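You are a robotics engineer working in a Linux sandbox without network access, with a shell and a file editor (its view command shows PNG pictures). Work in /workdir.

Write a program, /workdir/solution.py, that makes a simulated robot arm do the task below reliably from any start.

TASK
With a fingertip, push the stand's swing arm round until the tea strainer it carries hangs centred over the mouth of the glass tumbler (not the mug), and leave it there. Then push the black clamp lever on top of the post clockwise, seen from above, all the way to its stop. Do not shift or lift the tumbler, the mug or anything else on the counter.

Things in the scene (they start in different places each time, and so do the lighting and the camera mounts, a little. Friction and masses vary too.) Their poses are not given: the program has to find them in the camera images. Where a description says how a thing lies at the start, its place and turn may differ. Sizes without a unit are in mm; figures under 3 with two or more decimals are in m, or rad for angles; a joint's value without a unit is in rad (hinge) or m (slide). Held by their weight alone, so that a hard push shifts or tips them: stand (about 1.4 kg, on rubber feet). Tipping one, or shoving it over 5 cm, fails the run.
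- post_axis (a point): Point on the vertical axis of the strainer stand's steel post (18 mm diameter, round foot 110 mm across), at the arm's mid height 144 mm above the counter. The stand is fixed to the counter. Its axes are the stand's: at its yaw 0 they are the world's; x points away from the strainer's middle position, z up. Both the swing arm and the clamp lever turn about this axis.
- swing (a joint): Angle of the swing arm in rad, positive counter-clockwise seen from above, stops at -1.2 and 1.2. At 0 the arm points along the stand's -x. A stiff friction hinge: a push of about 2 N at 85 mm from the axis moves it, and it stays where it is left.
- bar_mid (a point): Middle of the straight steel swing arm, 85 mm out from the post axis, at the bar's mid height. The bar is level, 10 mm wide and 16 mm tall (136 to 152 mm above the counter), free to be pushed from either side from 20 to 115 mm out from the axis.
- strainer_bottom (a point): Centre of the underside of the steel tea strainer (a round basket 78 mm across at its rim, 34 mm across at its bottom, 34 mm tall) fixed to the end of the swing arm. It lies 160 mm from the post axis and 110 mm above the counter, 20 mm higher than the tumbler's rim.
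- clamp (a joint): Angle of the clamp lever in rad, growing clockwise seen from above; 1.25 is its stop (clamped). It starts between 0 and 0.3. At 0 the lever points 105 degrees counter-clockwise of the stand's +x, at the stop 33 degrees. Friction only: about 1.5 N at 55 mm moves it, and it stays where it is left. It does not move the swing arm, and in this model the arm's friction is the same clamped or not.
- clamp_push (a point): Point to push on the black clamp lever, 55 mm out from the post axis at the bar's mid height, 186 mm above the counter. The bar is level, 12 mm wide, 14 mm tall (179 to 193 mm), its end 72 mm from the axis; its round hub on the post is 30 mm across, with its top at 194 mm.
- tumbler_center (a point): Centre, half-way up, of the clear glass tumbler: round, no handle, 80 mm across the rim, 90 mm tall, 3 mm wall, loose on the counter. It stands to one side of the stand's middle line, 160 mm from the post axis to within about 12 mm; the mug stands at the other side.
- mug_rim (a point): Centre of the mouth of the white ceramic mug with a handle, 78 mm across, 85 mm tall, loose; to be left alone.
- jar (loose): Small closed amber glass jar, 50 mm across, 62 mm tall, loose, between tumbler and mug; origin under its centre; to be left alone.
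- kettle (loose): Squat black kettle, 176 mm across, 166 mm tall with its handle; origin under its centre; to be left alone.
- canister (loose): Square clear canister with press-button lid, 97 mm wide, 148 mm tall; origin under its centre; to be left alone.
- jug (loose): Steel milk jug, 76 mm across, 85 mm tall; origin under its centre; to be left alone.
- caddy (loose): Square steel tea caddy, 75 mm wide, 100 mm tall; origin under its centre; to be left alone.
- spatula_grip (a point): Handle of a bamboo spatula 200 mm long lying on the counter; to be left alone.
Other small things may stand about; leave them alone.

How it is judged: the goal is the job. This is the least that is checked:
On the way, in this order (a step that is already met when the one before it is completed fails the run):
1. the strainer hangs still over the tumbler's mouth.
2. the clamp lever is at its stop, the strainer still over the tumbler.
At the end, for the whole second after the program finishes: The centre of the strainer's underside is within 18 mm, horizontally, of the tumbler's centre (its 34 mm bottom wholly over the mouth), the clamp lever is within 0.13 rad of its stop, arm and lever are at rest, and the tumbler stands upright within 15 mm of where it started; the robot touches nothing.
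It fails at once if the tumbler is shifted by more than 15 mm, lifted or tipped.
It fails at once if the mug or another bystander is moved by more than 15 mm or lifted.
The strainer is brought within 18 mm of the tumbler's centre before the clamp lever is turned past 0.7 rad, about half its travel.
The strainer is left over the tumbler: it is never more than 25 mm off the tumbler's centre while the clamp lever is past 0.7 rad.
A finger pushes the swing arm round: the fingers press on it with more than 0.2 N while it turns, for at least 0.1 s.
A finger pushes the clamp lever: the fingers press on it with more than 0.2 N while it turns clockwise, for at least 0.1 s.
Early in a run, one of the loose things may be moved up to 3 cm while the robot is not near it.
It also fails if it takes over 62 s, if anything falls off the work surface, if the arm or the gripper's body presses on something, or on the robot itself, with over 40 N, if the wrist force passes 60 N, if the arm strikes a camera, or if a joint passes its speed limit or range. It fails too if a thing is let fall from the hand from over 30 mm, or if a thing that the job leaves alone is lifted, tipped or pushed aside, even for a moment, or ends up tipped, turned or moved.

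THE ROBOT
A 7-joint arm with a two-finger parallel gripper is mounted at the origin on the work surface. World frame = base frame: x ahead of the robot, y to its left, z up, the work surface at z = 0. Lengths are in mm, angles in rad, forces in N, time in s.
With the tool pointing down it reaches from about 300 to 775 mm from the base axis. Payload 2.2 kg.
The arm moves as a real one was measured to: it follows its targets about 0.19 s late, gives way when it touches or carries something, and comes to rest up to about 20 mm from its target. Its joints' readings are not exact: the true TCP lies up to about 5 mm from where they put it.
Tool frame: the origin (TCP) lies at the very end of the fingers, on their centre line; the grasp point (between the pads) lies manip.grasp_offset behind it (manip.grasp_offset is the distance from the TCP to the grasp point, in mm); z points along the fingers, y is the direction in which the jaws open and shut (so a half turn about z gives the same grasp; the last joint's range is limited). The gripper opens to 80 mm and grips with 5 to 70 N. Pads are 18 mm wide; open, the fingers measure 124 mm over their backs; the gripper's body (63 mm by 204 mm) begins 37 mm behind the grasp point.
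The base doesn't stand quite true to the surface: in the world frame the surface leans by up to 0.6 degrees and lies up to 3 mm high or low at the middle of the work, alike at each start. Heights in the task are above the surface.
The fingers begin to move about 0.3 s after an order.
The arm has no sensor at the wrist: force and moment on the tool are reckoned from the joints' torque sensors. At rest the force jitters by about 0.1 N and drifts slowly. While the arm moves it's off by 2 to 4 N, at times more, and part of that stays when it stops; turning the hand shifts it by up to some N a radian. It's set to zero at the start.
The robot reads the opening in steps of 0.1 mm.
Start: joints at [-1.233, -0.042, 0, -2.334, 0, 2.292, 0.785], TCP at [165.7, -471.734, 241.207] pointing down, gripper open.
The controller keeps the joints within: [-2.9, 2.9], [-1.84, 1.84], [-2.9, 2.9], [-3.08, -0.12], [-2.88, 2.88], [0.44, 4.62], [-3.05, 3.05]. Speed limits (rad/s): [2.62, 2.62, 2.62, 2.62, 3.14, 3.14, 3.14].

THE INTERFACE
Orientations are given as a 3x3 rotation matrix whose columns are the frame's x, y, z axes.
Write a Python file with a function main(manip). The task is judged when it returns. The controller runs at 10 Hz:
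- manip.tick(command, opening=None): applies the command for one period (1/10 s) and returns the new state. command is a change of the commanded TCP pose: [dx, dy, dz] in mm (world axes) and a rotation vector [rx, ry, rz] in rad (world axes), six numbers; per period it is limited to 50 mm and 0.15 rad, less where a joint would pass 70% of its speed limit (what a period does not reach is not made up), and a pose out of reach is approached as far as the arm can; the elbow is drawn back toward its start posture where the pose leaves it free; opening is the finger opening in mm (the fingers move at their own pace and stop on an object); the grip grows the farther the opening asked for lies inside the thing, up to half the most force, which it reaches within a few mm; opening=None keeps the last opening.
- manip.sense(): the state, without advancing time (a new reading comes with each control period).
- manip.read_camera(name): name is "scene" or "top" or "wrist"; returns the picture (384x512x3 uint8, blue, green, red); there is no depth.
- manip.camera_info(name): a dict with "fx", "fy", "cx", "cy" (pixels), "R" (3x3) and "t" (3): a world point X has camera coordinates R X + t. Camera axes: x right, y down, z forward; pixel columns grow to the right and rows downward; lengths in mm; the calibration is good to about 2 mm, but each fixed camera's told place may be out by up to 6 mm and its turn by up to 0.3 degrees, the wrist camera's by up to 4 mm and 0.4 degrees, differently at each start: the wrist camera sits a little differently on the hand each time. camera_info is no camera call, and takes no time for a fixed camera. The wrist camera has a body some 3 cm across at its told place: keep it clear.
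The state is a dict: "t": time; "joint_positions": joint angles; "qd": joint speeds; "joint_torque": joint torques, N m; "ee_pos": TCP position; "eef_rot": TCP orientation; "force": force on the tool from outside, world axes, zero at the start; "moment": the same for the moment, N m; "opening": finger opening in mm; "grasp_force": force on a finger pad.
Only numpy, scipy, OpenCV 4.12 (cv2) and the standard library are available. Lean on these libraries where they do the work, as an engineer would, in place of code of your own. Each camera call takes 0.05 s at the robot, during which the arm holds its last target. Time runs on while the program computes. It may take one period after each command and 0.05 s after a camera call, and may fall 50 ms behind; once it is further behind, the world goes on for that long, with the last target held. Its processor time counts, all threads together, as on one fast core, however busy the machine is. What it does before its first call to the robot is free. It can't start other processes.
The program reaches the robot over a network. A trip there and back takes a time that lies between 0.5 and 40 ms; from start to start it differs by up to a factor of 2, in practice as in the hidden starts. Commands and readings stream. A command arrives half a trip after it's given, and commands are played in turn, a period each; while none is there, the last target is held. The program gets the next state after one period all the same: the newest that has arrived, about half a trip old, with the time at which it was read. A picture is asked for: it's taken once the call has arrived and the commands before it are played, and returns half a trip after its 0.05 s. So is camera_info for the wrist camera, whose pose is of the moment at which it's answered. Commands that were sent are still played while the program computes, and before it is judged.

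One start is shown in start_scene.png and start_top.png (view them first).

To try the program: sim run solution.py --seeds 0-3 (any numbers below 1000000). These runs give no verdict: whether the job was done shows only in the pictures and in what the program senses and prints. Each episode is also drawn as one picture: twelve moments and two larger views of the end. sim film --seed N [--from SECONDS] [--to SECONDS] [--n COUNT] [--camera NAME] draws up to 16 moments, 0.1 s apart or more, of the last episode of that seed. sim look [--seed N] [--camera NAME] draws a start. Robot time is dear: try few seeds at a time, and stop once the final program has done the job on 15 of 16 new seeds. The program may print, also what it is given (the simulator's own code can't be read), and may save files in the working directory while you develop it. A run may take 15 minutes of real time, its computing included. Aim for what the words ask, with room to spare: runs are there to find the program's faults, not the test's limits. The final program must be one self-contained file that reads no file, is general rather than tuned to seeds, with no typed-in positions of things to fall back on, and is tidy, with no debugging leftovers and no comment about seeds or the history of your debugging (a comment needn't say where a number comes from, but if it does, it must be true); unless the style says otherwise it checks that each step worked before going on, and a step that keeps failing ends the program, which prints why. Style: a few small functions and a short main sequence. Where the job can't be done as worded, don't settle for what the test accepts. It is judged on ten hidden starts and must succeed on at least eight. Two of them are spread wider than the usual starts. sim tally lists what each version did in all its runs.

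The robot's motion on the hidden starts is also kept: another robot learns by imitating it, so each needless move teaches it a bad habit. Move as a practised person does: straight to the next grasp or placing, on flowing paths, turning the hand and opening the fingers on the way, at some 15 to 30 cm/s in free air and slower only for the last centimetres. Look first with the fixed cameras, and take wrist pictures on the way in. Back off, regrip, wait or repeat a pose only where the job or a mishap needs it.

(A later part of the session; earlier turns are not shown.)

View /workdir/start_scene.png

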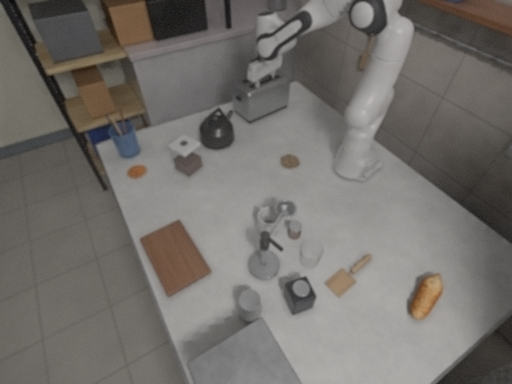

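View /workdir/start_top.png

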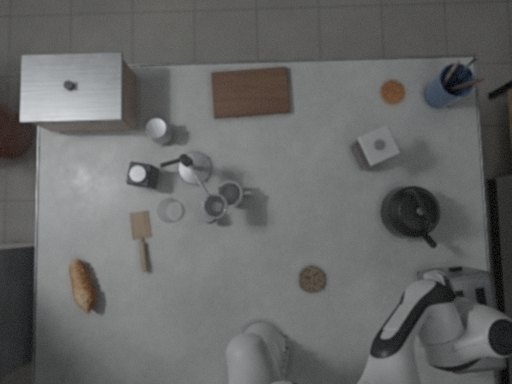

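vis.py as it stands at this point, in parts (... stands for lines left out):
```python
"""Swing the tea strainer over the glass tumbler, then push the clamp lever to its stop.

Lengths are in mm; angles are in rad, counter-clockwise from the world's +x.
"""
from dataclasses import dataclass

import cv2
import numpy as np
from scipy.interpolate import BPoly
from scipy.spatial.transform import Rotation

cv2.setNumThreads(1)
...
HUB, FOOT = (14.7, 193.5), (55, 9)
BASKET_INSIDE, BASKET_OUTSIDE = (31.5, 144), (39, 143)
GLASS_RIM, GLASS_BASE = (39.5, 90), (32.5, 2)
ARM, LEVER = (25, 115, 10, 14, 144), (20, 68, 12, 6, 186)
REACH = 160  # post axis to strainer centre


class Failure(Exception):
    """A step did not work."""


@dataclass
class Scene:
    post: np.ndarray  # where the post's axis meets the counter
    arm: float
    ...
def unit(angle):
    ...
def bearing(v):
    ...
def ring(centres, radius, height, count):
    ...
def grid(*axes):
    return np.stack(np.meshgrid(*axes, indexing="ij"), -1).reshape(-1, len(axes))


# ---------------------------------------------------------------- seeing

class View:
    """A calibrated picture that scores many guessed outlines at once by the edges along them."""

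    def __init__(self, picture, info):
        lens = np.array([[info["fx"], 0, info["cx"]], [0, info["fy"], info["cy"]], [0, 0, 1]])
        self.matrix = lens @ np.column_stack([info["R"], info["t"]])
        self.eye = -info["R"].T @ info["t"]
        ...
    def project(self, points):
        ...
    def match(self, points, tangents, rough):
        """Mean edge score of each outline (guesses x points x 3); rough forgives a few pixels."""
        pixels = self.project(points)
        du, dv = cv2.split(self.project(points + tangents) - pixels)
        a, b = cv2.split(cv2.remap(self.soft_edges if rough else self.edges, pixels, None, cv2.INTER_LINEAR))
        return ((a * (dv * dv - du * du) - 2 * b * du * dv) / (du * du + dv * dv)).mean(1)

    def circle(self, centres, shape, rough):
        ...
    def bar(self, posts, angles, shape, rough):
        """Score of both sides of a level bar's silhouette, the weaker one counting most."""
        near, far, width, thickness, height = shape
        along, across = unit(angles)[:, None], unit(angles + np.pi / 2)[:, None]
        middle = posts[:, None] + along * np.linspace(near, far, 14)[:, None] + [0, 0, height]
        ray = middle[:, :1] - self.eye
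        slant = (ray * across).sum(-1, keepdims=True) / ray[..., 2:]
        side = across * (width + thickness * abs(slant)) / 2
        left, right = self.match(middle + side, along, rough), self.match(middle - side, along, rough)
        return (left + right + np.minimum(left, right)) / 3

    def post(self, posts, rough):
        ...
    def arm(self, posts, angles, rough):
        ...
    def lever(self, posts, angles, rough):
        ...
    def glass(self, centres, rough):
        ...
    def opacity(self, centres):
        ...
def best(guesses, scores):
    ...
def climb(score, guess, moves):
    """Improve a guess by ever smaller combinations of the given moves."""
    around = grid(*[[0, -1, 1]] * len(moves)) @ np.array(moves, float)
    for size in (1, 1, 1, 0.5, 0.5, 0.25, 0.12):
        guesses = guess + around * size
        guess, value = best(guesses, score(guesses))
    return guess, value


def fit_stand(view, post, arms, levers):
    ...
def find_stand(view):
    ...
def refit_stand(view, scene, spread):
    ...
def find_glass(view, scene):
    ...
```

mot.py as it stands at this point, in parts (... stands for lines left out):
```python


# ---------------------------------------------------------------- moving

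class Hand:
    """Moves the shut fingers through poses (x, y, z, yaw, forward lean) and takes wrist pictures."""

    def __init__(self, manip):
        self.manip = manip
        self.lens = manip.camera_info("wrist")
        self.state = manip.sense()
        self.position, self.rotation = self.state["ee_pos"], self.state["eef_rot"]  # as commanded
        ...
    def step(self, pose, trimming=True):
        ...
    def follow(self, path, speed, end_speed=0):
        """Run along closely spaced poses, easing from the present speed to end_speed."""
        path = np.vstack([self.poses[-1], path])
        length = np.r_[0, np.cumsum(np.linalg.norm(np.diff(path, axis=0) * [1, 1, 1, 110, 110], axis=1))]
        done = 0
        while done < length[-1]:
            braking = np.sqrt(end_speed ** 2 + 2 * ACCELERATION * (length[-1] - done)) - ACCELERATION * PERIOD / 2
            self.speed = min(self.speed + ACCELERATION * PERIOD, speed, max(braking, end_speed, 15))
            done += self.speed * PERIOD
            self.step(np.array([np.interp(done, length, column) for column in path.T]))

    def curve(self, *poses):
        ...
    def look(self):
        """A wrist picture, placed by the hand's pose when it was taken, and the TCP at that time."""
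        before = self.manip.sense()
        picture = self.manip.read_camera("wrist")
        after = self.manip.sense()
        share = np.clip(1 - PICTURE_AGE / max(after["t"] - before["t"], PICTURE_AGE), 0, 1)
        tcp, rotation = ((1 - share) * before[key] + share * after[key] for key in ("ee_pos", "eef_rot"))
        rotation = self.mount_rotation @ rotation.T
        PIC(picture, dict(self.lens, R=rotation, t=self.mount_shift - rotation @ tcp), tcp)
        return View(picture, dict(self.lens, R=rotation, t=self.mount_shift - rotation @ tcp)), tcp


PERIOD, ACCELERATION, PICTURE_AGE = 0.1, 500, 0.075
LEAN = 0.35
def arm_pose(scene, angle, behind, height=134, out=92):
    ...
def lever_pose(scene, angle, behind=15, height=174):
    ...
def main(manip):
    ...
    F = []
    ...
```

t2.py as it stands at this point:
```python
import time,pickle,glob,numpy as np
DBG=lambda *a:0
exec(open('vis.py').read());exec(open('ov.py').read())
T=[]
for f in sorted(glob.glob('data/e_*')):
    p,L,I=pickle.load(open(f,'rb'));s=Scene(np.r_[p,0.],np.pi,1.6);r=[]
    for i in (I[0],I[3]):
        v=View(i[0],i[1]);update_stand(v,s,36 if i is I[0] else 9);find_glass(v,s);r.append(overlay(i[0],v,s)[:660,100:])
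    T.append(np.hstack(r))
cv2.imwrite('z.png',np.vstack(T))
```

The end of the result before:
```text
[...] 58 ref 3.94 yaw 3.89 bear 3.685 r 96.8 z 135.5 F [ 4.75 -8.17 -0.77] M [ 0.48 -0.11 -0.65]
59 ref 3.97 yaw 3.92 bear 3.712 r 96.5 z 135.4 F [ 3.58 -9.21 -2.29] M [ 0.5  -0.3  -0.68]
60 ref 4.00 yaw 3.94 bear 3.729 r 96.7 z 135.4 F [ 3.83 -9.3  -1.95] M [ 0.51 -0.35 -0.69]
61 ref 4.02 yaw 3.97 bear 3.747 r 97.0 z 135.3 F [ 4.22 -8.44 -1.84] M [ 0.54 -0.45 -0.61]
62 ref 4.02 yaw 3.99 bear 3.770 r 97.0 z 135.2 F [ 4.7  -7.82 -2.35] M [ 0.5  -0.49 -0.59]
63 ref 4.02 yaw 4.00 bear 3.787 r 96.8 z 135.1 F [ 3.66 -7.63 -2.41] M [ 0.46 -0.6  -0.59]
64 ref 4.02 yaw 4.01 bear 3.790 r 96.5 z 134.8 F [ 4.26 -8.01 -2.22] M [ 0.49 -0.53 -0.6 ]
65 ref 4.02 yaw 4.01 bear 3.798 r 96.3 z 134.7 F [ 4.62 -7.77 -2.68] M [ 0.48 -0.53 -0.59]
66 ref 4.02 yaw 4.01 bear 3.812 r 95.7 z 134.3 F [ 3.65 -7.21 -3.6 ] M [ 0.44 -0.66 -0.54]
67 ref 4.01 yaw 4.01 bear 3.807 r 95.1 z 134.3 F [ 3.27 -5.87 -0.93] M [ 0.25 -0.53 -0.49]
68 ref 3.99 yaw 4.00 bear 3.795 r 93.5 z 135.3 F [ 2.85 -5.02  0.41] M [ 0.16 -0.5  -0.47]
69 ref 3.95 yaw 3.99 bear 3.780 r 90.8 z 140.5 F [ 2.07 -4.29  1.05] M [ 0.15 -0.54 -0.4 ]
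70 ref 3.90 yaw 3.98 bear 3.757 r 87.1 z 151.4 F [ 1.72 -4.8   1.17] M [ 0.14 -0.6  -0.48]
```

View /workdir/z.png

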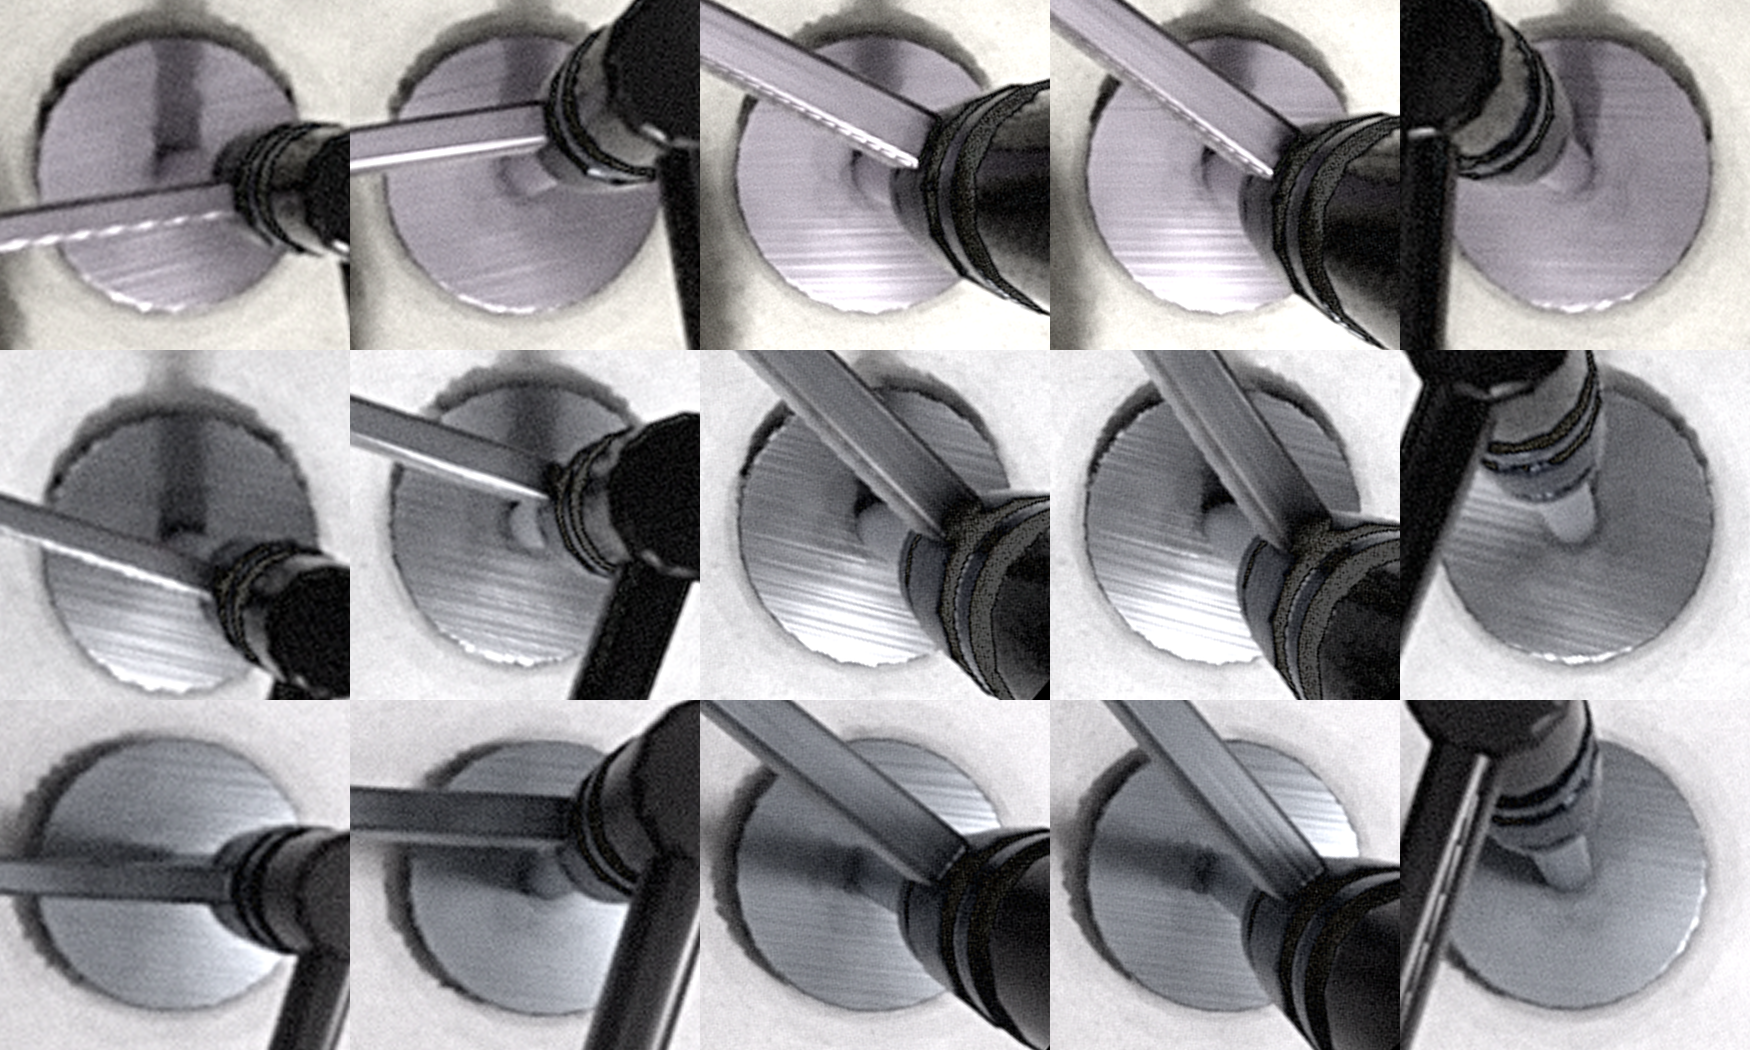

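```bash
cd /workdir; cat > solution.py <<'E'
"""Swing the tea strainer over the glass tumbler, then push the clamp lever to its stop.

The top camera finds the stand; wrist pictures taken on the way find the tumbler and check
each push. Both pushes are made with the shut fingers, gently, as the stand is easily turned.
Lengths are in mm; angles are in rad, counter-clockwise from the world's +x.
"""
from dataclasses import dataclass

import cv2
import numpy as np
from scipy.interpolate import BPoly
from scipy.spatial.transform import Rotation

cv2.setNumThreads(1)

# Outlines as they show: circles (radius, height), level bars (from, to, width, thickness, height).
HUB, FOOT = (14.7, 193.5), (55, 9)
BASKET_INSIDE, BASKET_OUTSIDE = (31.5, 144), (39, 143)
GLASS_RIM, GLASS_BASE = (39.5, 90), (32.5, 2)
ARM, ARM_BEFORE_FINGERS = (25, 115, 10, 14, 144), (22, 84, 10, 14, 144)
LEVER = (20, 68, 12, 6, 186)
REACH = 160  # from the post's axis to the strainer's centre
LEVER_TRAVEL = (0.95, 1.25)  # least and most turn from the lever's start to its stop

PERIOD = 0.1
ACCELERATION = 450
PICTURE_AGE = 0.075  # how much older a picture is than the state that follows it
ARM_TOUCH, LEVER_TOUCH = 20, 15  # from a bar's centre line to the TCP when the fingers touch it
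CLEARANCE = 15  # extra room while the fingers go down or up beside a bar
TRIES = 3


class Failure(Exception):
    """A step did not work."""


@dataclass
class Scene:
    post: np.ndarray  # where the post's axis meets the counter
    arm: float
    lever: float
    glass: np.ndarray = None

    def turn_needed(self):
        return bearing(self.glass - self.post) - self.arm

    def miss(self):
        return np.hypot(*(self.post + REACH * unit(self.arm) - self.glass)[:2])


def unit(angle):
    return np.stack([np.cos(angle), np.sin(angle), np.zeros_like(angle)], -1)


def bearing(v):
    """Direction from -pi/2 to 3 pi/2, a range that neither the arm nor the lever leaves."""
    return np.arctan2(-v[0], v[1]) + np.pi / 2


def grid(*axes):
    return np.stack(np.meshgrid(*axes, indexing="ij"), -1).reshape(-1, len(axes))


def patch(centre, spread, step):
    offsets = np.arange(-spread, spread + 1, step)
    return centre + grid(offsets, offsets, [0])


# ---------------------------------------------------------------- seeing

class View:
    """A calibrated picture that scores many guessed outlines at once by the edges along them."""

    def __init__(self, picture, info):
        lens = np.array([[info["fx"], 0, info["cx"]], [0, info["fy"], info["cy"]], [0, 0, 1]])
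        self.matrix = lens @ np.column_stack([info["R"], info["t"]])
        self.eye = -info["R"].T @ info["t"]
        blue, green, red = cv2.split(np.log(picture.astype(np.float32) + 30))
        self.gray = cv2.GaussianBlur((blue + green + red) / 3, (0, 0), 0.9)
        tint = 5 * cv2.GaussianBlur((blue + green) / 2 - red, (0, 0), 1.1)  # shows glass, not shadows
        slopes = [(cv2.Sobel(c, -1, 1, 0) + 1j * cv2.Sobel(c, -1, 0, 1)) / 8 for c in (self.gray, tint)]
        energy = sum(abs(s) ** 2 for s in slopes)
        # Squaring doubles an edge's direction, so it does not matter which side is brighter.
        edges = sum(s * s for s in slopes) / (cv2.blur(energy, (7, 7)) + energy / 2 + 0.005 ** 2)
        self.edges = np.dstack([edges.real, edges.imag])
        self.rough_edges = 2 * cv2.blur(self.edges, (5, 5))

    def project(self, points):
        return cv2.perspectiveTransform(points.astype(np.float32), self.matrix)

    def match(self, points, tangents, rough):
        """Mean edge score of each outline (guesses x points x 3); rough forgives a few pixels."""
        pixels = self.project(points)
        du, dv = cv2.split(self.project(points + tangents) - pixels)
        edges = self.rough_edges if rough else self.edges
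        a, b = cv2.split(cv2.remap(edges, pixels, None, cv2.INTER_LINEAR))
        return ((a * (dv * dv - du * du) - 2 * b * du * dv) / (du * du + dv * dv)).mean(1)

    def circle(self, centres, shape, rough=False):
        angles = np.linspace(0, 2 * np.pi, 24 if rough else 48, endpoint=False)
        points = centres[:, None] + (shape[0] * unit(angles) + [0, 0, shape[1]])
        return self.match(points, unit(angles + np.pi / 2), rough)

    def bar(self, posts, angles, shape, rough=False):
        """Score of both sides of a level bar's silhouette, the weaker one counting most."""
        near, far, width, thickness, height = shape
        along, across = unit(angles)[:, None], unit(angles + np.pi / 2)[:, None]
        middle = posts[:, None] + along * np.linspace(near, far, 14)[:, None] + [0, 0, height]
        ray = middle[:, :1] - self.eye
        slant = (ray * across).sum(-1, keepdims=True) / ray[..., 2:]
        side = across * (width + thickness * abs(slant)) / 2
        left, right = self.match(middle + side, along, rough), self.match(middle - side, along, rough)
        return (left + right + np.minimum(left, right)) / 3

    def post(self, posts, rough=False):
        return self.circle(posts, HUB, rough) + self.circle(posts, FOOT, rough)

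    def arm(self, posts, angles, rough=False):
        baskets = posts + REACH * unit(angles)
        rims = self.circle(baskets, BASKET_INSIDE, rough) + self.circle(baskets, BASKET_OUTSIDE, rough)
        return self.bar(posts, angles, ARM, rough) + rims / 2

    def glass(self, centres, rough=False):
        return 0.6 * self.circle(centres, GLASS_RIM, rough) + 0.4 * self.circle(centres, GLASS_BASE, rough)

    def opacity(self, centres):
        """How much darker a cup's mouth is than its surroundings: near 0 for glass, not for the mug."""
        def shade(radius):
            ring = radius * unit(np.linspace(0, 2 * np.pi, 24)) + [0, 0, GLASS_RIM[1]]
            return np.median(cv2.remap(self.gray, self.project(centres[:, None] + ring), None,
                                       cv2.INTER_LINEAR, borderMode=cv2.BORDER_REPLICATE), 1)
        return shade(48) - shade(24)


def best(guesses, scores):
    return guesses[scores.argmax()], scores.max()


def climb(score, guess, moves):
    """Improve a guess by ever smaller combinations of the given moves."""
    around = grid(*[[0, -1, 1]] * len(moves)) @ np.array(moves, float)
    for size in (1, 1, 1, 0.5, 0.5, 0.25, 0.12):
        guesses = guess + around * size
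        guess, value = best(guesses, score(guesses))
    return guess, value


def fit_stand(view, post, arms, levers):
    """Pick the best arm and lever angles about a rough post, then fit the stand as a whole."""
    arm, _ = best(arms, view.arm(post[None], arms, True))
    lever, _ = best(levers, view.bar(post[None], levers, LEVER, True))
    ray = post + [0, 0, HUB[1]] - view.eye
    moves = [[1.2, 0, 0, 0], [0, 1.2, 0, 0], [*(2.5 * ray / ray[2]), 0], [0, 0, 0, 0.012]]
    fit, value = climb(lambda g: view.post(g[:, :3]) + view.arm(g[:, :3], g[:, 3]), np.r_[post, arm], moves)
    levers = lever + np.arange(-0.08, 0.08, 0.004)
    lever, lever_value = best(levers, view.bar(fit[None, :3], levers, LEVER))
    return Scene(fit[:3], fit[3], lever), value + lever_value


def find_stand(view):
    """Try the small dark spots within reach in the top picture as the lever's hub."""
    dark = cv2.blur(view.gray, (31, 31)) - cv2.blur(view.gray, (7, 7))
    rows, columns = np.nonzero((dark == cv2.dilate(dark, np.ones((7, 7)))) & (dark > 0.15))
    rays = np.linalg.solve(view.matrix[:, :3], [columns, rows, np.ones_like(rows)]).T
    spots = (view.eye + rays * (HUB[1] - view.eye[2]) / rays[:, 2:]) * [1, 1, 0]
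    patches = [patch(spot, 12, 3) for spot in spots if spot[0] > 300 and np.linalg.norm(spot) < 900]
    posts = sorted((best(p, view.post(p)) for p in patches), key=lambda found: -found[1])
    fits = [fit_stand(view, post, np.pi + np.arange(-1.5, 1.5, 0.02), np.arange(0.4, 3.0, 0.04))
            for post, _ in posts[:5]]
    scene, value = max(fits, key=lambda fit: fit[1], default=(None, 0))
    if value < 1.9:
        raise Failure("the top camera does not show the stand")
    scene.post[2] = 0
    return scene


def update_stand(view, scene, spread):
    """Fit the stand anew within spread of its last place; tells whether it was seen."""
    posts = patch(scene.post, spread, 2)
    near = np.arange(-0.5, 0.5, 0.012)
    posts = posts[np.argsort(-view.post(posts, True))[:1]]
    seen, value = max((fit_stand(view, p, scene.arm + near, scene.lever + near) for p in posts), key=lambda f: f[1])
    if value > 1.9:
        scene.post, scene.arm, scene.lever = seen.post, seen.arm, seen.lever
    return value > 1.9


def update_glass(view, scene):
    """Search a wide band along the strainer's path for the tumbler; tells whether it was seen."""
    radius, angle = grid(np.arange(130, 191, 3), scene.arm + np.arange(-1.6, 1.6, 0.02)).T
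    guesses = scene.post + unit(angle) * radius[:, None]
    guesses = guesses[np.argsort(-view.glass(guesses, True))[:100]]
    guess, _ = best(guesses, view.glass(guesses) - 2 * np.maximum(view.opacity(guesses) - 0.1, 0))
    centre, value = climb(view.glass, guess, [[1.2, 0, 0], [0, 1.2, 0]])
    seen = value > 0.4 and view.opacity(centre[None])[0] < 0.17
    if seen:
        scene.glass = centre
    return seen


def touched_arm_angle(view, post, expected):
    """Direction of the swing arm seen from beside it, where the post's top is out of view."""
    def score(guesses, rough=False):
        angles, sideways = guesses.T
        posts = post + unit(angles + np.pi / 2) * sideways[:, None] + 50 * (unit(expected) - unit(angles))
        return view.bar(posts, angles, ARM_BEFORE_FINGERS, rough)

    guesses = grid(expected + np.arange(-0.2, 0.2, 0.015), np.arange(-14, 14, 0.7))
    (angle, _), value = climb(score, best(guesses, score(guesses, True))[0], [[0.008, 0], [0, 0.4]])
    return angle if value > 0.5 else expected


# ---------------------------------------------------------------- moving

class Hand:
    """Moves the shut fingers through poses (x, y, z, yaw, forward lean) and takes wrist pictures."""

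    def __init__(self, manip):
        self.manip = manip
        self.lens = manip.camera_info("wrist")
        self.state = manip.sense()
        self.position, self.rotation = self.state["ee_pos"], self.state["eef_rot"]  # as commanded
        self.mount_rotation = self.lens["R"] @ self.rotation
        self.mount_shift = self.lens["t"] + self.lens["R"] @ self.position
        self.poses = [np.r_[self.position, np.arctan2(self.rotation[1, 0], self.rotation[0, 0]), 0]] * 2
        self.trim = np.zeros(3)
        self.speed = 0

    def step(self, pose, trimming=True):
        """Command one period. The trim takes out the arm's offset from its target two periods back."""
        position = pose[:3] + self.trim
        rotation = Rotation.from_euler("xyz", [np.pi, -pose[4], pose[3]]).as_matrix()
        turn = Rotation.from_matrix(rotation @ self.rotation.T).as_rotvec()
        self.state = self.manip.tick(np.r_[position - self.position, turn], 0)
        self.position, self.rotation = position, rotation
        self.poses.append(pose)
        if trimming:
            gain = 0.25 / (1 + (self.speed / 80) ** 2)
            self.trim = np.clip(self.trim + gain * (self.poses[-3][:3] - self.state["ee_pos"]), -20, 20)
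        if np.linalg.norm(self.state["force"]) > 22:
            raise Failure("the hand ran into something")

    def follow(self, path, speed, end_speed=0):
        """Run along closely spaced poses, easing from the present speed to end_speed."""
        path = np.vstack([self.poses[-1], path])
        steps = np.diff(path, axis=0) * [1, 1, 1, 120, 120]
        steps = np.maximum(np.linalg.norm(steps[:, :3], axis=1), np.linalg.norm(steps[:, 3:], axis=1))
        length = np.r_[0, np.cumsum(steps)]
        done, change = 0, ACCELERATION * PERIOD
        while done < length[-1]:
            braking = np.sqrt(end_speed ** 2 + 2 * ACCELERATION * (length[-1] - done)) - change / 2
            self.speed = min(self.speed + change, speed, max(braking, end_speed, 15))
            done += self.speed * PERIOD
            self.step(np.array([np.interp(done, length, column) for column in path.T]))

    def glide(self, poses, speed, end_speed=0):
        """Follow a Bezier curve that is drawn toward the given poses and ends at the last."""
        curve = BPoly(np.array([self.poses[-1], *poses])[:, None], [0, 1])
        self.follow(curve(np.linspace(0, 1, 60)), speed, end_speed)

    def hold(self):
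        self.speed = 0
        self.step(self.poses[-1])

    def look(self):
        """A wrist picture, placed by the hand's pose when it was taken, and the TCP at that time."""
        before = self.manip.sense()
        picture = self.manip.read_camera("wrist")
        after = self.manip.sense()
        share = 1 - PICTURE_AGE / max(after["t"] - before["t"], PICTURE_AGE)
        tcp, rotation = ((1 - share) * before[key] + share * after[key] for key in ("ee_pos", "eef_rot"))
        rotation = self.mount_rotation @ rotation.T
        return View(picture, dict(self.lens, R=rotation, t=self.mount_shift - rotation @ tcp)), tcp


def arm_pose(scene, angle, side, gap=0, height=135, out=100):
    """Fingers behind the swing arm, set to push it toward side (+1 is counter-clockwise).

    The hand leans away from the post to clear the lever. Its outer edge leads, for leverage.
    """
    tcp = scene.post + out * unit(angle) - side * (ARM_TOUCH + gap) * unit(angle + np.pi / 2)
    return np.r_[tcp + [0, 0, height], angle - np.pi + 0.15 * side, 0.3]


def lever_pose(scene, angle, gap=0, height=174):
    """Upright fingers behind the clamp lever, their outer edge leading."""
    tcp = scene.post + 52 * unit(angle) + (LEVER_TOUCH + gap) * unit(angle + np.pi / 2)
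    return np.r_[tcp + [0, 0, height], angle - np.pi / 2 - 0.12, 0]


# ---------------------------------------------------------------- the job

def survey(hand, scene, spread, need_glass=False):
    """Update the scene from a wrist picture, taking another if it shows too little."""
    for _ in range(TRIES):
        view, _ = hand.look()
        if update_stand(view, scene, spread) and (not need_glass or update_glass(view, scene)
                                                  or scene.glass is not None):
            return
        hand.hold()
        spread = 40
    raise Failure("the wrist camera does not show the stand" + " and the tumbler" * need_glass)


def approach(hand, scene):
    over = arm_pose(scene, scene.arm, 0, height=290, out=120)
    midway = (hand.poses[-1] + over) / 2
    midway[2] = over[2] + 40
    hand.glide([midway, over], 290, 70)
    survey(hand, scene, 40, need_glass=True)


def push_arm(hand, scene):
    """Go down beside the swing arm, push it round to the tumbler, rise and look at the result."""
    side = np.sign(scene.turn_needed())
    hand.glide([arm_pose(scene, scene.arm, side, CLEARANCE, height, 94) for height in (240, 200)], 180, 90)
    survey(hand, scene, 12, need_glass=True)
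    if scene.turn_needed() * side < 0:
        return
    goal = scene.arm + scene.turn_needed()
    beside = arm_pose(scene, scene.arm, side, CLEARANCE)
    hand.glide([beside + [0, 0, 30, 0, 0], beside, arm_pose(scene, scene.arm, side, CLEARANCE - 5)], 130, 35)
    hand.glide([arm_pose(scene, scene.arm, side)], 45, 45)

    # Near the end, a picture tells how far the arm really stands ahead of the fingers.
    nearly = goal - side * min(0.1, abs(goal - scene.arm))
    hand.follow([arm_pose(scene, a, side) for a in np.linspace(scene.arm, nearly, 30)], 70, 40)
    view, tcp = hand.look()
    lead = scene.arm - bearing(arm_pose(scene, scene.arm, side)[:3] - scene.post)
    expected = bearing(tcp - scene.post) + lead
    end = goal + expected - touched_arm_angle(view, scene.post, expected)
    hand.follow([arm_pose(scene, a, side) for a in np.linspace(nearly, end, 10)], 35)
    for _ in range(8):
        if side * (end - lead - bearing(hand.state["ee_pos"] - scene.post)) < 0.02:
            break
        hand.hold()

    away = arm_pose(scene, end, side, CLEARANCE, 140)
    hand.glide([away, arm_pose(scene, end, side, CLEARANCE, 210, 90)], 160, 70)
    scene.arm = goal
    survey(hand, scene, 16)


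def centre_strainer(hand, scene):
    for _ in range(TRIES):
        push_arm(hand, scene)
        if abs(scene.turn_needed()) * REACH < 8:
            return
    raise Failure(f"the strainer is still {scene.miss():.0f} mm from the tumbler's centre")


def creep_to_stop(hand, scene, angles):
    """Push the lever slowly through angles until the stop is felt; tells whether it was.

    The stand turns under little more force than the lever needs, so the stop shows only as a
    small step up in the moment on the hand while the hand falls behind its target.
    """
    readings = []
    for angle in angles:
        hand.step(lever_pose(scene, angle), trimming=False)
        state = hand.state
        lag = (state["ee_pos"] - hand.poses[-1][:3]) @ unit(angle + np.pi / 2)
        readings.append([-state["moment"] @ state["eef_rot"][:, 1], lag])
        if len(readings) > 7:
            moment_step, lag_step = np.mean(readings[-2:], 0) - np.median(readings[-8:-2], 0)
            if moment_step > 0.09 and lag_step > 0.4:
                return True
    return False


def close_clamp(hand, scene):
    """Push the lever briskly to just short of where its stop can be, then feel for the stop."""
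    first, last = scene.lever - LEVER_TRAVEL[0], scene.lever - LEVER_TRAVEL[1]
    for _ in range(TRIES):
        behind = lever_pose(scene, scene.lever, CLEARANCE)
        hand.glide([lever_pose(scene, scene.lever, CLEARANCE, 235), behind,
                    lever_pose(scene, scene.lever, CLEARANCE - 5)], 160, 40)
        hand.glide([lever_pose(scene, scene.lever)], 50, 50)
        slow = min(scene.lever, first + 0.22)
        hand.follow([lever_pose(scene, a) for a in np.linspace(scene.lever, slow, 30)], 110, 30)
        felt = creep_to_stop(hand, scene, np.arange(slow, last - 0.2, -0.025)[1:])

        scene.lever = bearing(hand.state["ee_pos"] - scene.post) - np.arctan2(LEVER_TOUCH, 52)
        hand.step(lever_pose(scene, scene.lever, 5), trimming=False)
        hand.glide([lever_pose(scene, scene.lever, CLEARANCE, height) for height in (180, 250)], 160)
        hand.hold()
        survey(hand, scene, 16)
        if scene.lever < (first if felt else last) + 0.05:
            return
    raise Failure("the clamp lever does not reach its stop")


def main(manip):
    try:
        scene = find_stand(View(manip.read_camera("top"), manip.camera_info("top")))
        hand = Hand(manip)
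        approach(hand, scene)
        centre_strainer(hand, scene)
        close_clamp(hand, scene)
        if scene.miss() > 18:
            raise Failure(f"the strainer ended {scene.miss():.0f} mm from the tumbler's centre")
        print(f"clamped, with the strainer {scene.miss():.0f} mm from the tumbler's centre")
    except Failure as why:
        print("stopped:", why)
E
cat > tail.py <<'E'

# ---- development logging
import pickle,time,copy
np.set_printoptions(precision=1,suppress=True,linewidth=170,legacy='1.25')
_L=[];_P=[];_E=[]
def _wrap(name,fn):
    f=globals()[name]
    def g(*a,**k):
        r=f(*a,**k);fn(r,*a);return r
    globals()[name]=g
_vi=View.__init__
def _v(s,p,i):_vi(s,p,i);_P.append([p,i,len(_L),None])
View.__init__=_v
_st=Hand.step
def _s(h,*a,**k):
    try:_st(h,*a,**k)
    finally:_L.append((h.poses[-1],h.position,h.state,k))
Hand.step=_s
_last=[0]
def _f(r,*a):_last[0]=r[1]
_wrap('fit_stand',_f)
_cl=[0]
def _c(r,*a):_cl[0]=r[1]
_wrap('climb',_c)
def _us(r,v,s,sp):
    _P[-1][3]=copy.deepcopy(s.__dict__);print(len(_L),'stand',r,s.post,'arm %.3f lever %.3f val %.2f'%(s.arm,s.lever,_last[0]),'' if s.glass is None else 'side %.1f miss %.1f'%(s.turn_needed()*160,s.miss()))
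_wrap('update_stand',_us)
def _ug(r,v,s):
    _P[-1][3]=copy.deepcopy(s.__dict__)
    print('   glass',r,'val %.2f'%_cl[0],s.glass,'' if s.glass is None else 'r %.1f b %.3f'%(np.linalg.norm(s.glass-s.post),bearing(s.glass-s.post)))
_wrap('update_glass',_ug)
_wrap('touched_arm_angle',lambda r,v,p,e:print(len(_L),'touch %.3f exp %.3f val %.2f'%(r,e,_cl[0])))
def _cr(r,h,s,a):_E.append((len(_L),r));print(len(_L),'felt',r,'travel %.3f'%(s.lever-bearing(h.state['ee_pos']-s.post)+.281))
_wrap('creep_to_stop',_cr)
_main=main
def main(m):
    try:
        _main(m)
    finally:
        n='/workdir/data/s_%d.pk'%(time.time()*1000);print(n);pickle.dump((_L,_P,_E),open(n,'wb'))
E
cat > go.sh <<'E'
cd /workdir; cat solution.py tail.py > dev.py; sim run dev.py --seeds $1 | grep -v -e drawn -e printed: | tee last.log
E
bash go.sh 3-6
```

```text
seed 3: ran (19.67 s, 0.06 s of it while the program computed)
  peaks (forces smoothed over 0.04 s; joint_speed as a share of its limit): {'wrist_N': 5.06, 'joint_speed': 0.53}
    23 stand True [583.5 -83.3  -0.3] arm 2.994 lever 1.360 val 3.48 
       glass True val 0.79 [ 440.9 -166.2   -0.3] r 164.9 b 3.668
    30 stand True [585.2 -81.2   2.2] arm 2.994 lever 1.376 val 2.64 side 108.9 miss 109.5
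       glass True val 0.63 [ 441.7 -163.7    2.2] r 165.6 b 3.664
    49 touch 3.445 exp 3.445 val 0.44
    63 stand False [585.2 -81.2   2.2] arm 3.664 lever 1.376 val 1.71 side 0.0 miss 5.6
    64 stand True [579.7 -77.2  -7.8] arm 3.795 lever 1.608 val 2.79 side -15.0 miss 15.4
    72 stand True [576.8 -74.1  -2.8] arm 3.790 lever 1.612 val 2.65 side -10.1 miss 10.3
       glass False val 0.28 [ 441.7 -163.7    2.2] r 162.2 b 3.727
    81 touch 3.785 exp 3.877 val 0.72
    97 stand True [577.1 -75.2  -7.5] arm 3.787 lever 1.608 val 2.14 side -10.6 miss 10.8
    100 stand True [577.8 -76.6  -2.8] arm 3.789 lever 1.612 val 2.84 side -12.5 miss 12.7
       glass False val 0.30 [ 441.7 -163.7    2.2] r 161.7 b 3.711
    109 touch 3.782 exp 3.825 val 0.75
    126 stand True [576.5 -76.4  -6.2] arm 3.723 lever 1.600 val 2.01 side -1.0 miss 1.2
    163 felt True travel 1.035
    173 stand True [577.2 -79.7  -8.1] arm 3.697 lever 0.577 val 2.61 side -0.0 miss 0.6
    clamped, with the strainer 1 mm from the tumbler's centre
    /workdir/data/s_1799219962490.pk
seed 4: ran (15.61 s, 0.07 s of it while the program computed)
  peaks (forces smoothed over 0.04 s; joint_speed as a share of its limit): {'wrist_N': 4.18, 'joint_speed': 0.5}
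    24 stand True [ 613.3 -101.1   -4.4] arm 2.805 lever 1.160 val 3.51 
       glass True val 0.68 [ 458.2 -120.8   -4.4] r 156.3 b 3.268
    32 stand True [614.5 -96.7  -0.9] arm 2.812 lever 1.164 val 2.77 side 77.2 miss 76.0
       glass True val 0.61 [ 461.2 -115.8   -0.9] r 154.5 b 3.266
    48 touch 3.088 exp 3.088 val 0.37
    61 stand True [617.4 -98.6 -11.6] arm 3.316 lever 1.660 val 2.01 side -10.4 miss 10.7
    67 stand True [613.5 -94.7  -5. ] arm 3.334 lever 1.176 val 2.72 side -8.7 miss 10.6
       glass False val 0.21 [ 461.2 -115.8   -0.9] r 153.8 b 3.280
    76 touch 3.311 exp 3.386 val 0.65
    85 stand True [613.  -96.5  -9.7] arm 3.309 lever 1.180 val 2.37 side -6.6 miss 9.5
    126 felt True travel 1.136
    136 stand True [ 609.4 -101.4  -11.9] arm 3.316 lever 0.064 val 2.67 side -12.4 miss 16.3
    clamped, with the strainer 16 mm from the tumbler's centre
    /workdir/data/s_1799219957308.pk
seed 5: ran (15.3 s, 0.07 s of it while the program computed)
  peaks (forces smoothed over 0.04 s; joint_speed as a share of its limit): {'wrist_N': 5.47, 'joint_speed': 0.52}
    24 stand True [596.8  18.9  -3.5] arm 3.704 lever 2.024 val 3.31 
       glass True val 0.60 [ 521.5 -121.9   -3.5] r 159.7 b 4.221
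    31 stand True [602.1  23.1  -8.1] arm 3.709 lever 2.052 val 3.06 side 79.3 miss 80.2
       glass False val 0.39 [ 521.5 -121.9   -3.5] r 166.0 b 4.205
    48 touch 4.144 exp 3.998 val 1.04
    58 stand True [599.3  25.7 -16.6] arm 4.282 lever 2.052 val 1.98 side -8.8 miss 11.4
    65 stand True [594.1  27.2  -8.1] arm 4.288 lever 2.048 val 2.33 side -4.6 miss 7.5
       glass False val 0.15 [ 521.5 -121.9   -3.5] r 165.9 b 4.259
    74 touch 4.274 exp 4.377 val 0.97
    85 stand True [595.   25.4 -10.3] arm 4.275 lever 2.052 val 2.36 side -4.1 miss 6.3
    122 felt True travel 1.025
    132 stand True [595.2  18.5 -10.3] arm 4.263 lever 0.987 val 2.68 side -5.4 miss 5.6
    clamped, with the strainer 6 mm from the tumbler's centre
    /workdir/data/s_1799219956015.pk
seed 6: ran (12.37 s, 0.07 s of it while the program computed)
  peaks (forces smoothed over 0.04 s; joint_speed as a share of its limit): {'wrist_N': 2.76, 'joint_speed': 0.62}
    25 stand True [623.2 -55.1   2.2] arm 2.903 lever 1.488 val 3.91 
       glass True val 0.81 [514.2  56.7   2.2] r 156.1 b 2.344
    32 stand True [623.4 -49.5   4. ] arm 2.911 lever 1.504 val 3.26 side -86.6 miss 83.8
       glass True val 0.71 [513.1  61.6   4. ] r 156.6 b 2.352
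    49 touch 2.555 exp 2.555 val 0.46
    62 stand True [625.8 -49.4  -6.9] arm 2.361 lever 1.512 val 2.60 side 0.5 miss 1.9
    95 felt True travel 0.988
    105 stand True [620.7 -56.3  -5.6] arm 2.345 lever 0.540 val 3.31 side -5.6 miss 5.6
    clamped, with the strainer 6 mm from the tumbler's centre
    /workdir/data/s_1799219953702.pk
4 run
```

```bash
cd /workdir; cat > show.py <<'E'
import pickle,sys,re,numpy as np,cv2
exec(open('solution.py').read());exec(open('ov.py').read())
fs=re.findall(r'/workdir/data/s_\d+.pk',open('last.log').read())
if len(sys.argv)>2:fs=[fs[int(i)] for i in sys.argv[2].split(',')]
rows=[]
for f in fs:
    L,P,E=pickle.load(open(f,'rb'));row=[]
    for k in map(int,sys.argv[1].split(',')):
        p,i,n,s=P[k]
        if s:
            s=Scene(**s);g=s.glass;s.glass=None if g is None else g-s.post;row.append(overlay(p,View(p,i),s,1))
        else:row.append(cv2.convertScaleAbs(p,alpha=1.4))
    rows.append(np.hstack(row))
cv2.imwrite('z.png',np.vstack(rows))
E
python3 show.py 2,3,4,-1
```

View /workdir/z.png

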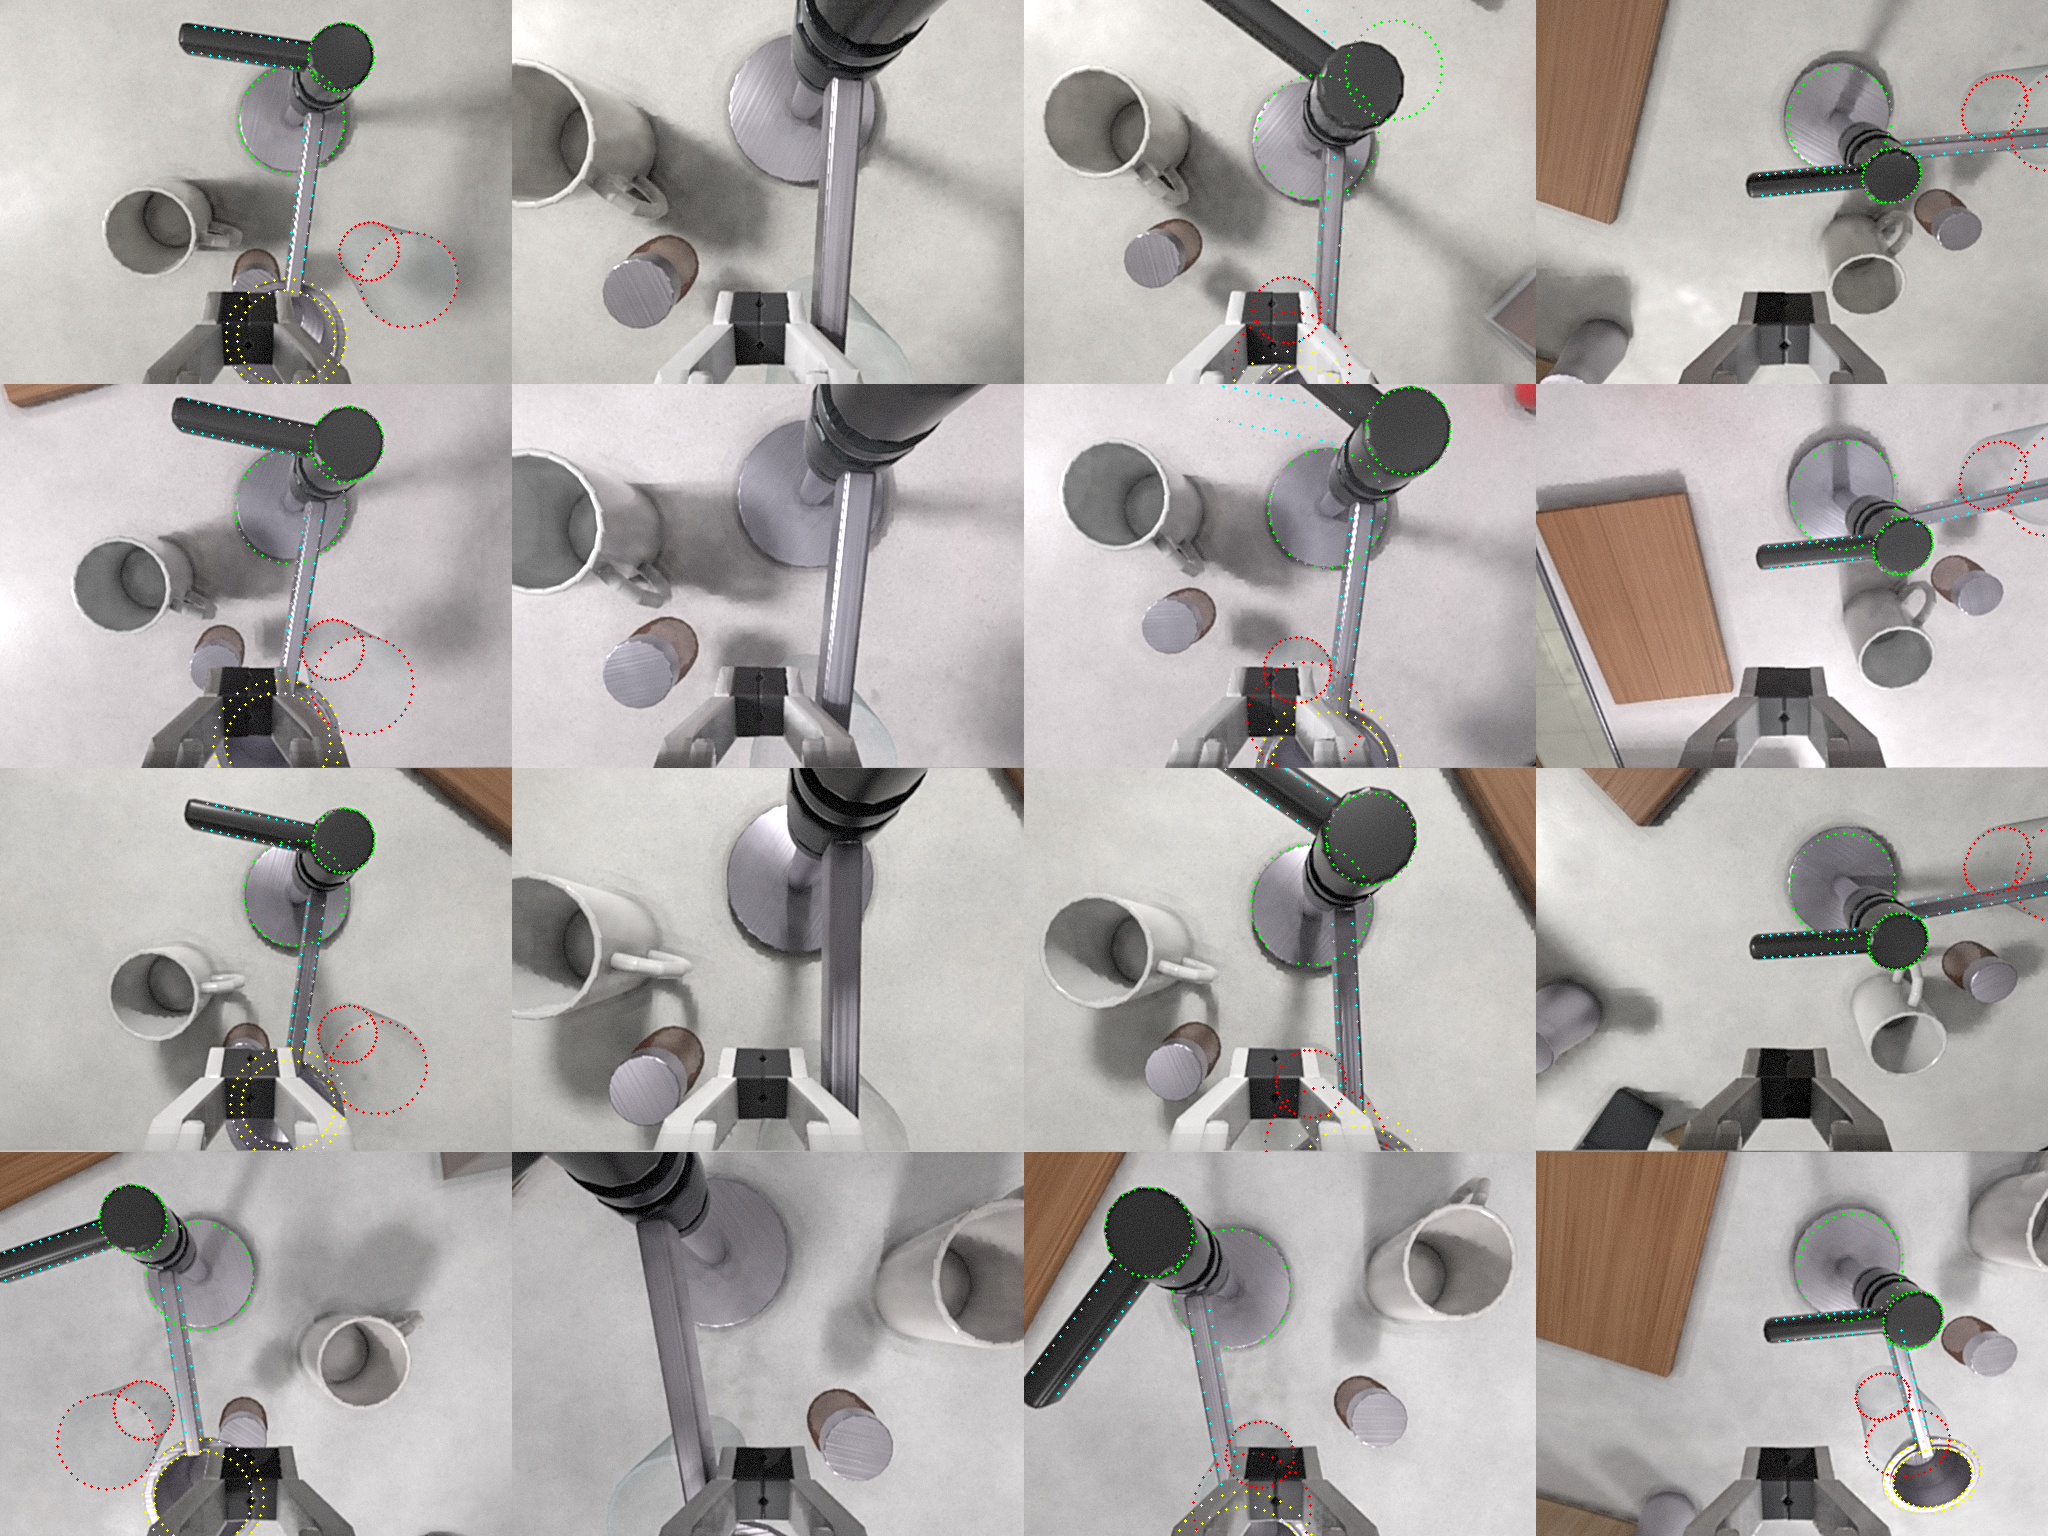

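```bash
cd /workdir; cat > t7.py <<'E'
import pickle,sys,re,numpy as np,cv2
exec(open('solution.py').read());exec(open('ov.py').read())
np.set_printoptions(precision=1,suppress=True,linewidth=170,legacy='1.25')
fs=re.findall(r'/workdir/data/s_\d+.pk',open('last.log').read())
for f in fs:
    L,P,E=pickle.load(open(f,'rb'));print()
    for p,i,n,s in P[1:]:
        if not s:continue
        v=View(p,i);a,b=L[n-2][2],L[n-1][2];vel=(b['ee_pos']-a['ee_pos'])/(b['t']-a['t'])
        G=s['post']+grid(np.arange(-14,14,.7),np.arange(-14,14,.7),np.arange(-20,12,2))
        h,hv=best(G,v.circle(G,HUB));G=G[G[:,2]==G[0,2]]*[1,1,0]+[0,0,h[2]];ft,fv=best(G,v.circle(G,FOOT))
        print(n,'z',round(b['ee_pos'][2]),'vel',vel,'fit',s['post'],'hub',h,round(hv,2),'foot-hub',b['eef_rot'].T@(ft-h),round(fv,2))
E
python3 t7.py
```

```text

23 z 292 vel [ 75.9 116.8 -34.6] fit [583.5 -83.3  -0.3] hub [585.6 -83.3  -4.3] 0.81 foot-hub [1.6 1.  0.5] 0.55
30 z 227 vel [  55.7   35.4 -173.4] fit [585.2 -81.2   2.2] hub [585.2 -81.2   2.2] 0.8 foot-hub [3.4 0.6 1. ] 0.49
63 z 180 vel [ 23.   23.7 168.6] fit [585.2 -81.2   2.2] hub [578.9 -77.   -7.8] 0.75 foot-hub [0.3 3.  0.1] 0.51
64 z 206 vel [  5.1  14.1 146.2] fit [579.7 -77.2  -7.8] hub [579.7 -77.2  -7.8] 0.92 foot-hub [-0.7  3.1 -0.2] 0.42
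72 z 214 vel [ 41.  -90.7 -73.9] fit [576.8 -74.1  -2.8] hub [576.8 -74.1  -2.8] 0.85 foot-hub [0.6 4.4 0.2] 0.68
97 z 182 vel [ 32.7  -7.1 170.1] fit [577.1 -75.2  -7.5] hub [577.1 -75.2  -7.5] 0.81 foot-hub [0.  4.1 0. ] 0.57
100 z 215 vel [ -6.6 -15.8  22.7] fit [577.8 -76.6  -2.8] hub [577.8 -75.9  -4.8] 0.83 foot-hub [0.6 4.4 0.3] 0.7
126 z 179 vel [ 33.4  -6.1 170.9] fit [576.5 -76.4  -6.2] hub [577.2 -75.   -8.2] 0.71 foot-hub [0.3 4.1 0.1] 0.57
173 z 244 vel [-13.5   1.8  69.9] fit [577.2 -79.7  -8.1] hub [571.6 -78.3 -18.1] 0.7 foot-hub [ 8.7 -6.6  0.2] 0.54

24 z 292 vel [ 90.3  98.  -23.3] fit [ 613.3 -101.1   -4.4] hub [ 613.3 -101.1   -4.4] 0.84 foot-hub [3.9 0.7 1.1] 0.58
32 z 210 vel [  50.3    4.7 -168.5] fit [614.5 -96.7  -0.9] hub [615.9 -98.8  -4.9] 0.8 foot-hub [ 3.3 -0.7  1. ] 0.56
61 z 182 vel [ 12.4  14.1 169. ] fit [617.4 -98.6 -11.6] hub [616.  -97.9  -9.6] 0.68 foot-hub [1.7 1.3 0.5] 0.55
67 z 217 vel [  -3.7 -150.1  -30.5] fit [613.5 -94.7  -5. ] hub [613.5 -94.7  -5. ] 0.85 foot-hub [3.1 3.1 1. ] 0.59
85 z 180 vel [ 28.2 -20.1 171.7] fit [613.  -96.5  -9.7] hub [613.  -96.5  -9.7] 0.78 foot-hub [2.6 2.3 0.8] 0.57
136 z 241 vel [-9.5  5.5 60.7] fit [ 609.4 -101.4  -11.9] hub [ 609.4 -101.4  -11.9] 0.75 foot-hub [ 3.2 -4.4  0.1] 0.58

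24 z 293 vel [103.4 122.2 -28.9] fit [596.8  18.9  -3.5] hub [598.9  20.3  -9.4] 0.68 foot-hub [0.8 6.  0.2] 0.5
31 z 225 vel [  24.4   56.9 -178.2] fit [602.1  23.1  -8.1] hub [598.6  23.8  -2.1] 0.84 foot-hub [0.4 3.9 0.1] 0.49
58 z 168 vel [  3.8  35.2 180.1] fit [599.3  25.7 -16.6] hub [596.5  25.7 -10.6] 0.72 foot-hub [-1.1  3.8 -0.3] 0.49
65 z 208 vel [122.5 -76.5 -49.6] fit [594.1  27.2  -8.1] hub [594.1  27.2  -8.1] 0.85 foot-hub [-1.7  5.2 -0.4] 0.47
85 z 180 vel [ 25.8  15.  172.6] fit [595.   25.4 -10.3] hub [595.   25.4 -10.3] 0.83 foot-hub [-1.4  4.7 -0.4] 0.46
132 z 238 vel [-14.2   2.7  72.6] fit [595.2  18.5 -10.3] hub [595.2  18.5 -10.3] 0.87 foot-hub [ 6.8 -2.6  0.1] 0.55

25 z 293 vel [ 96.6 107.9 -25.6] fit [623.2 -55.1   2.2] hub [626.  -55.8  -3.8] 0.8 foot-hub [2.1 0.1 0.6] 0.47
32 z 228 vel [  34.9  -68.4 -171.1] fit [623.4 -49.5   4. ] hub [623.4 -49.5   4. ] 0.77 foot-hub [ 3.4 -0.6  1. ] 0.58
62 z 181 vel [ 15.2 -30.1 169.7] fit [625.8 -49.4  -6.9] hub [624.4 -49.4  -4.9] 0.75 foot-hub [ 1.  -2.7  0.3] 0.46
105 z 244 vel [-11.8   4.   66.1] fit [620.7 -56.3  -5.6] hub [620.7 -56.3  -5.6] 0.79 foot-hub [ 4.3 -2.7  0.1] 0.59
```

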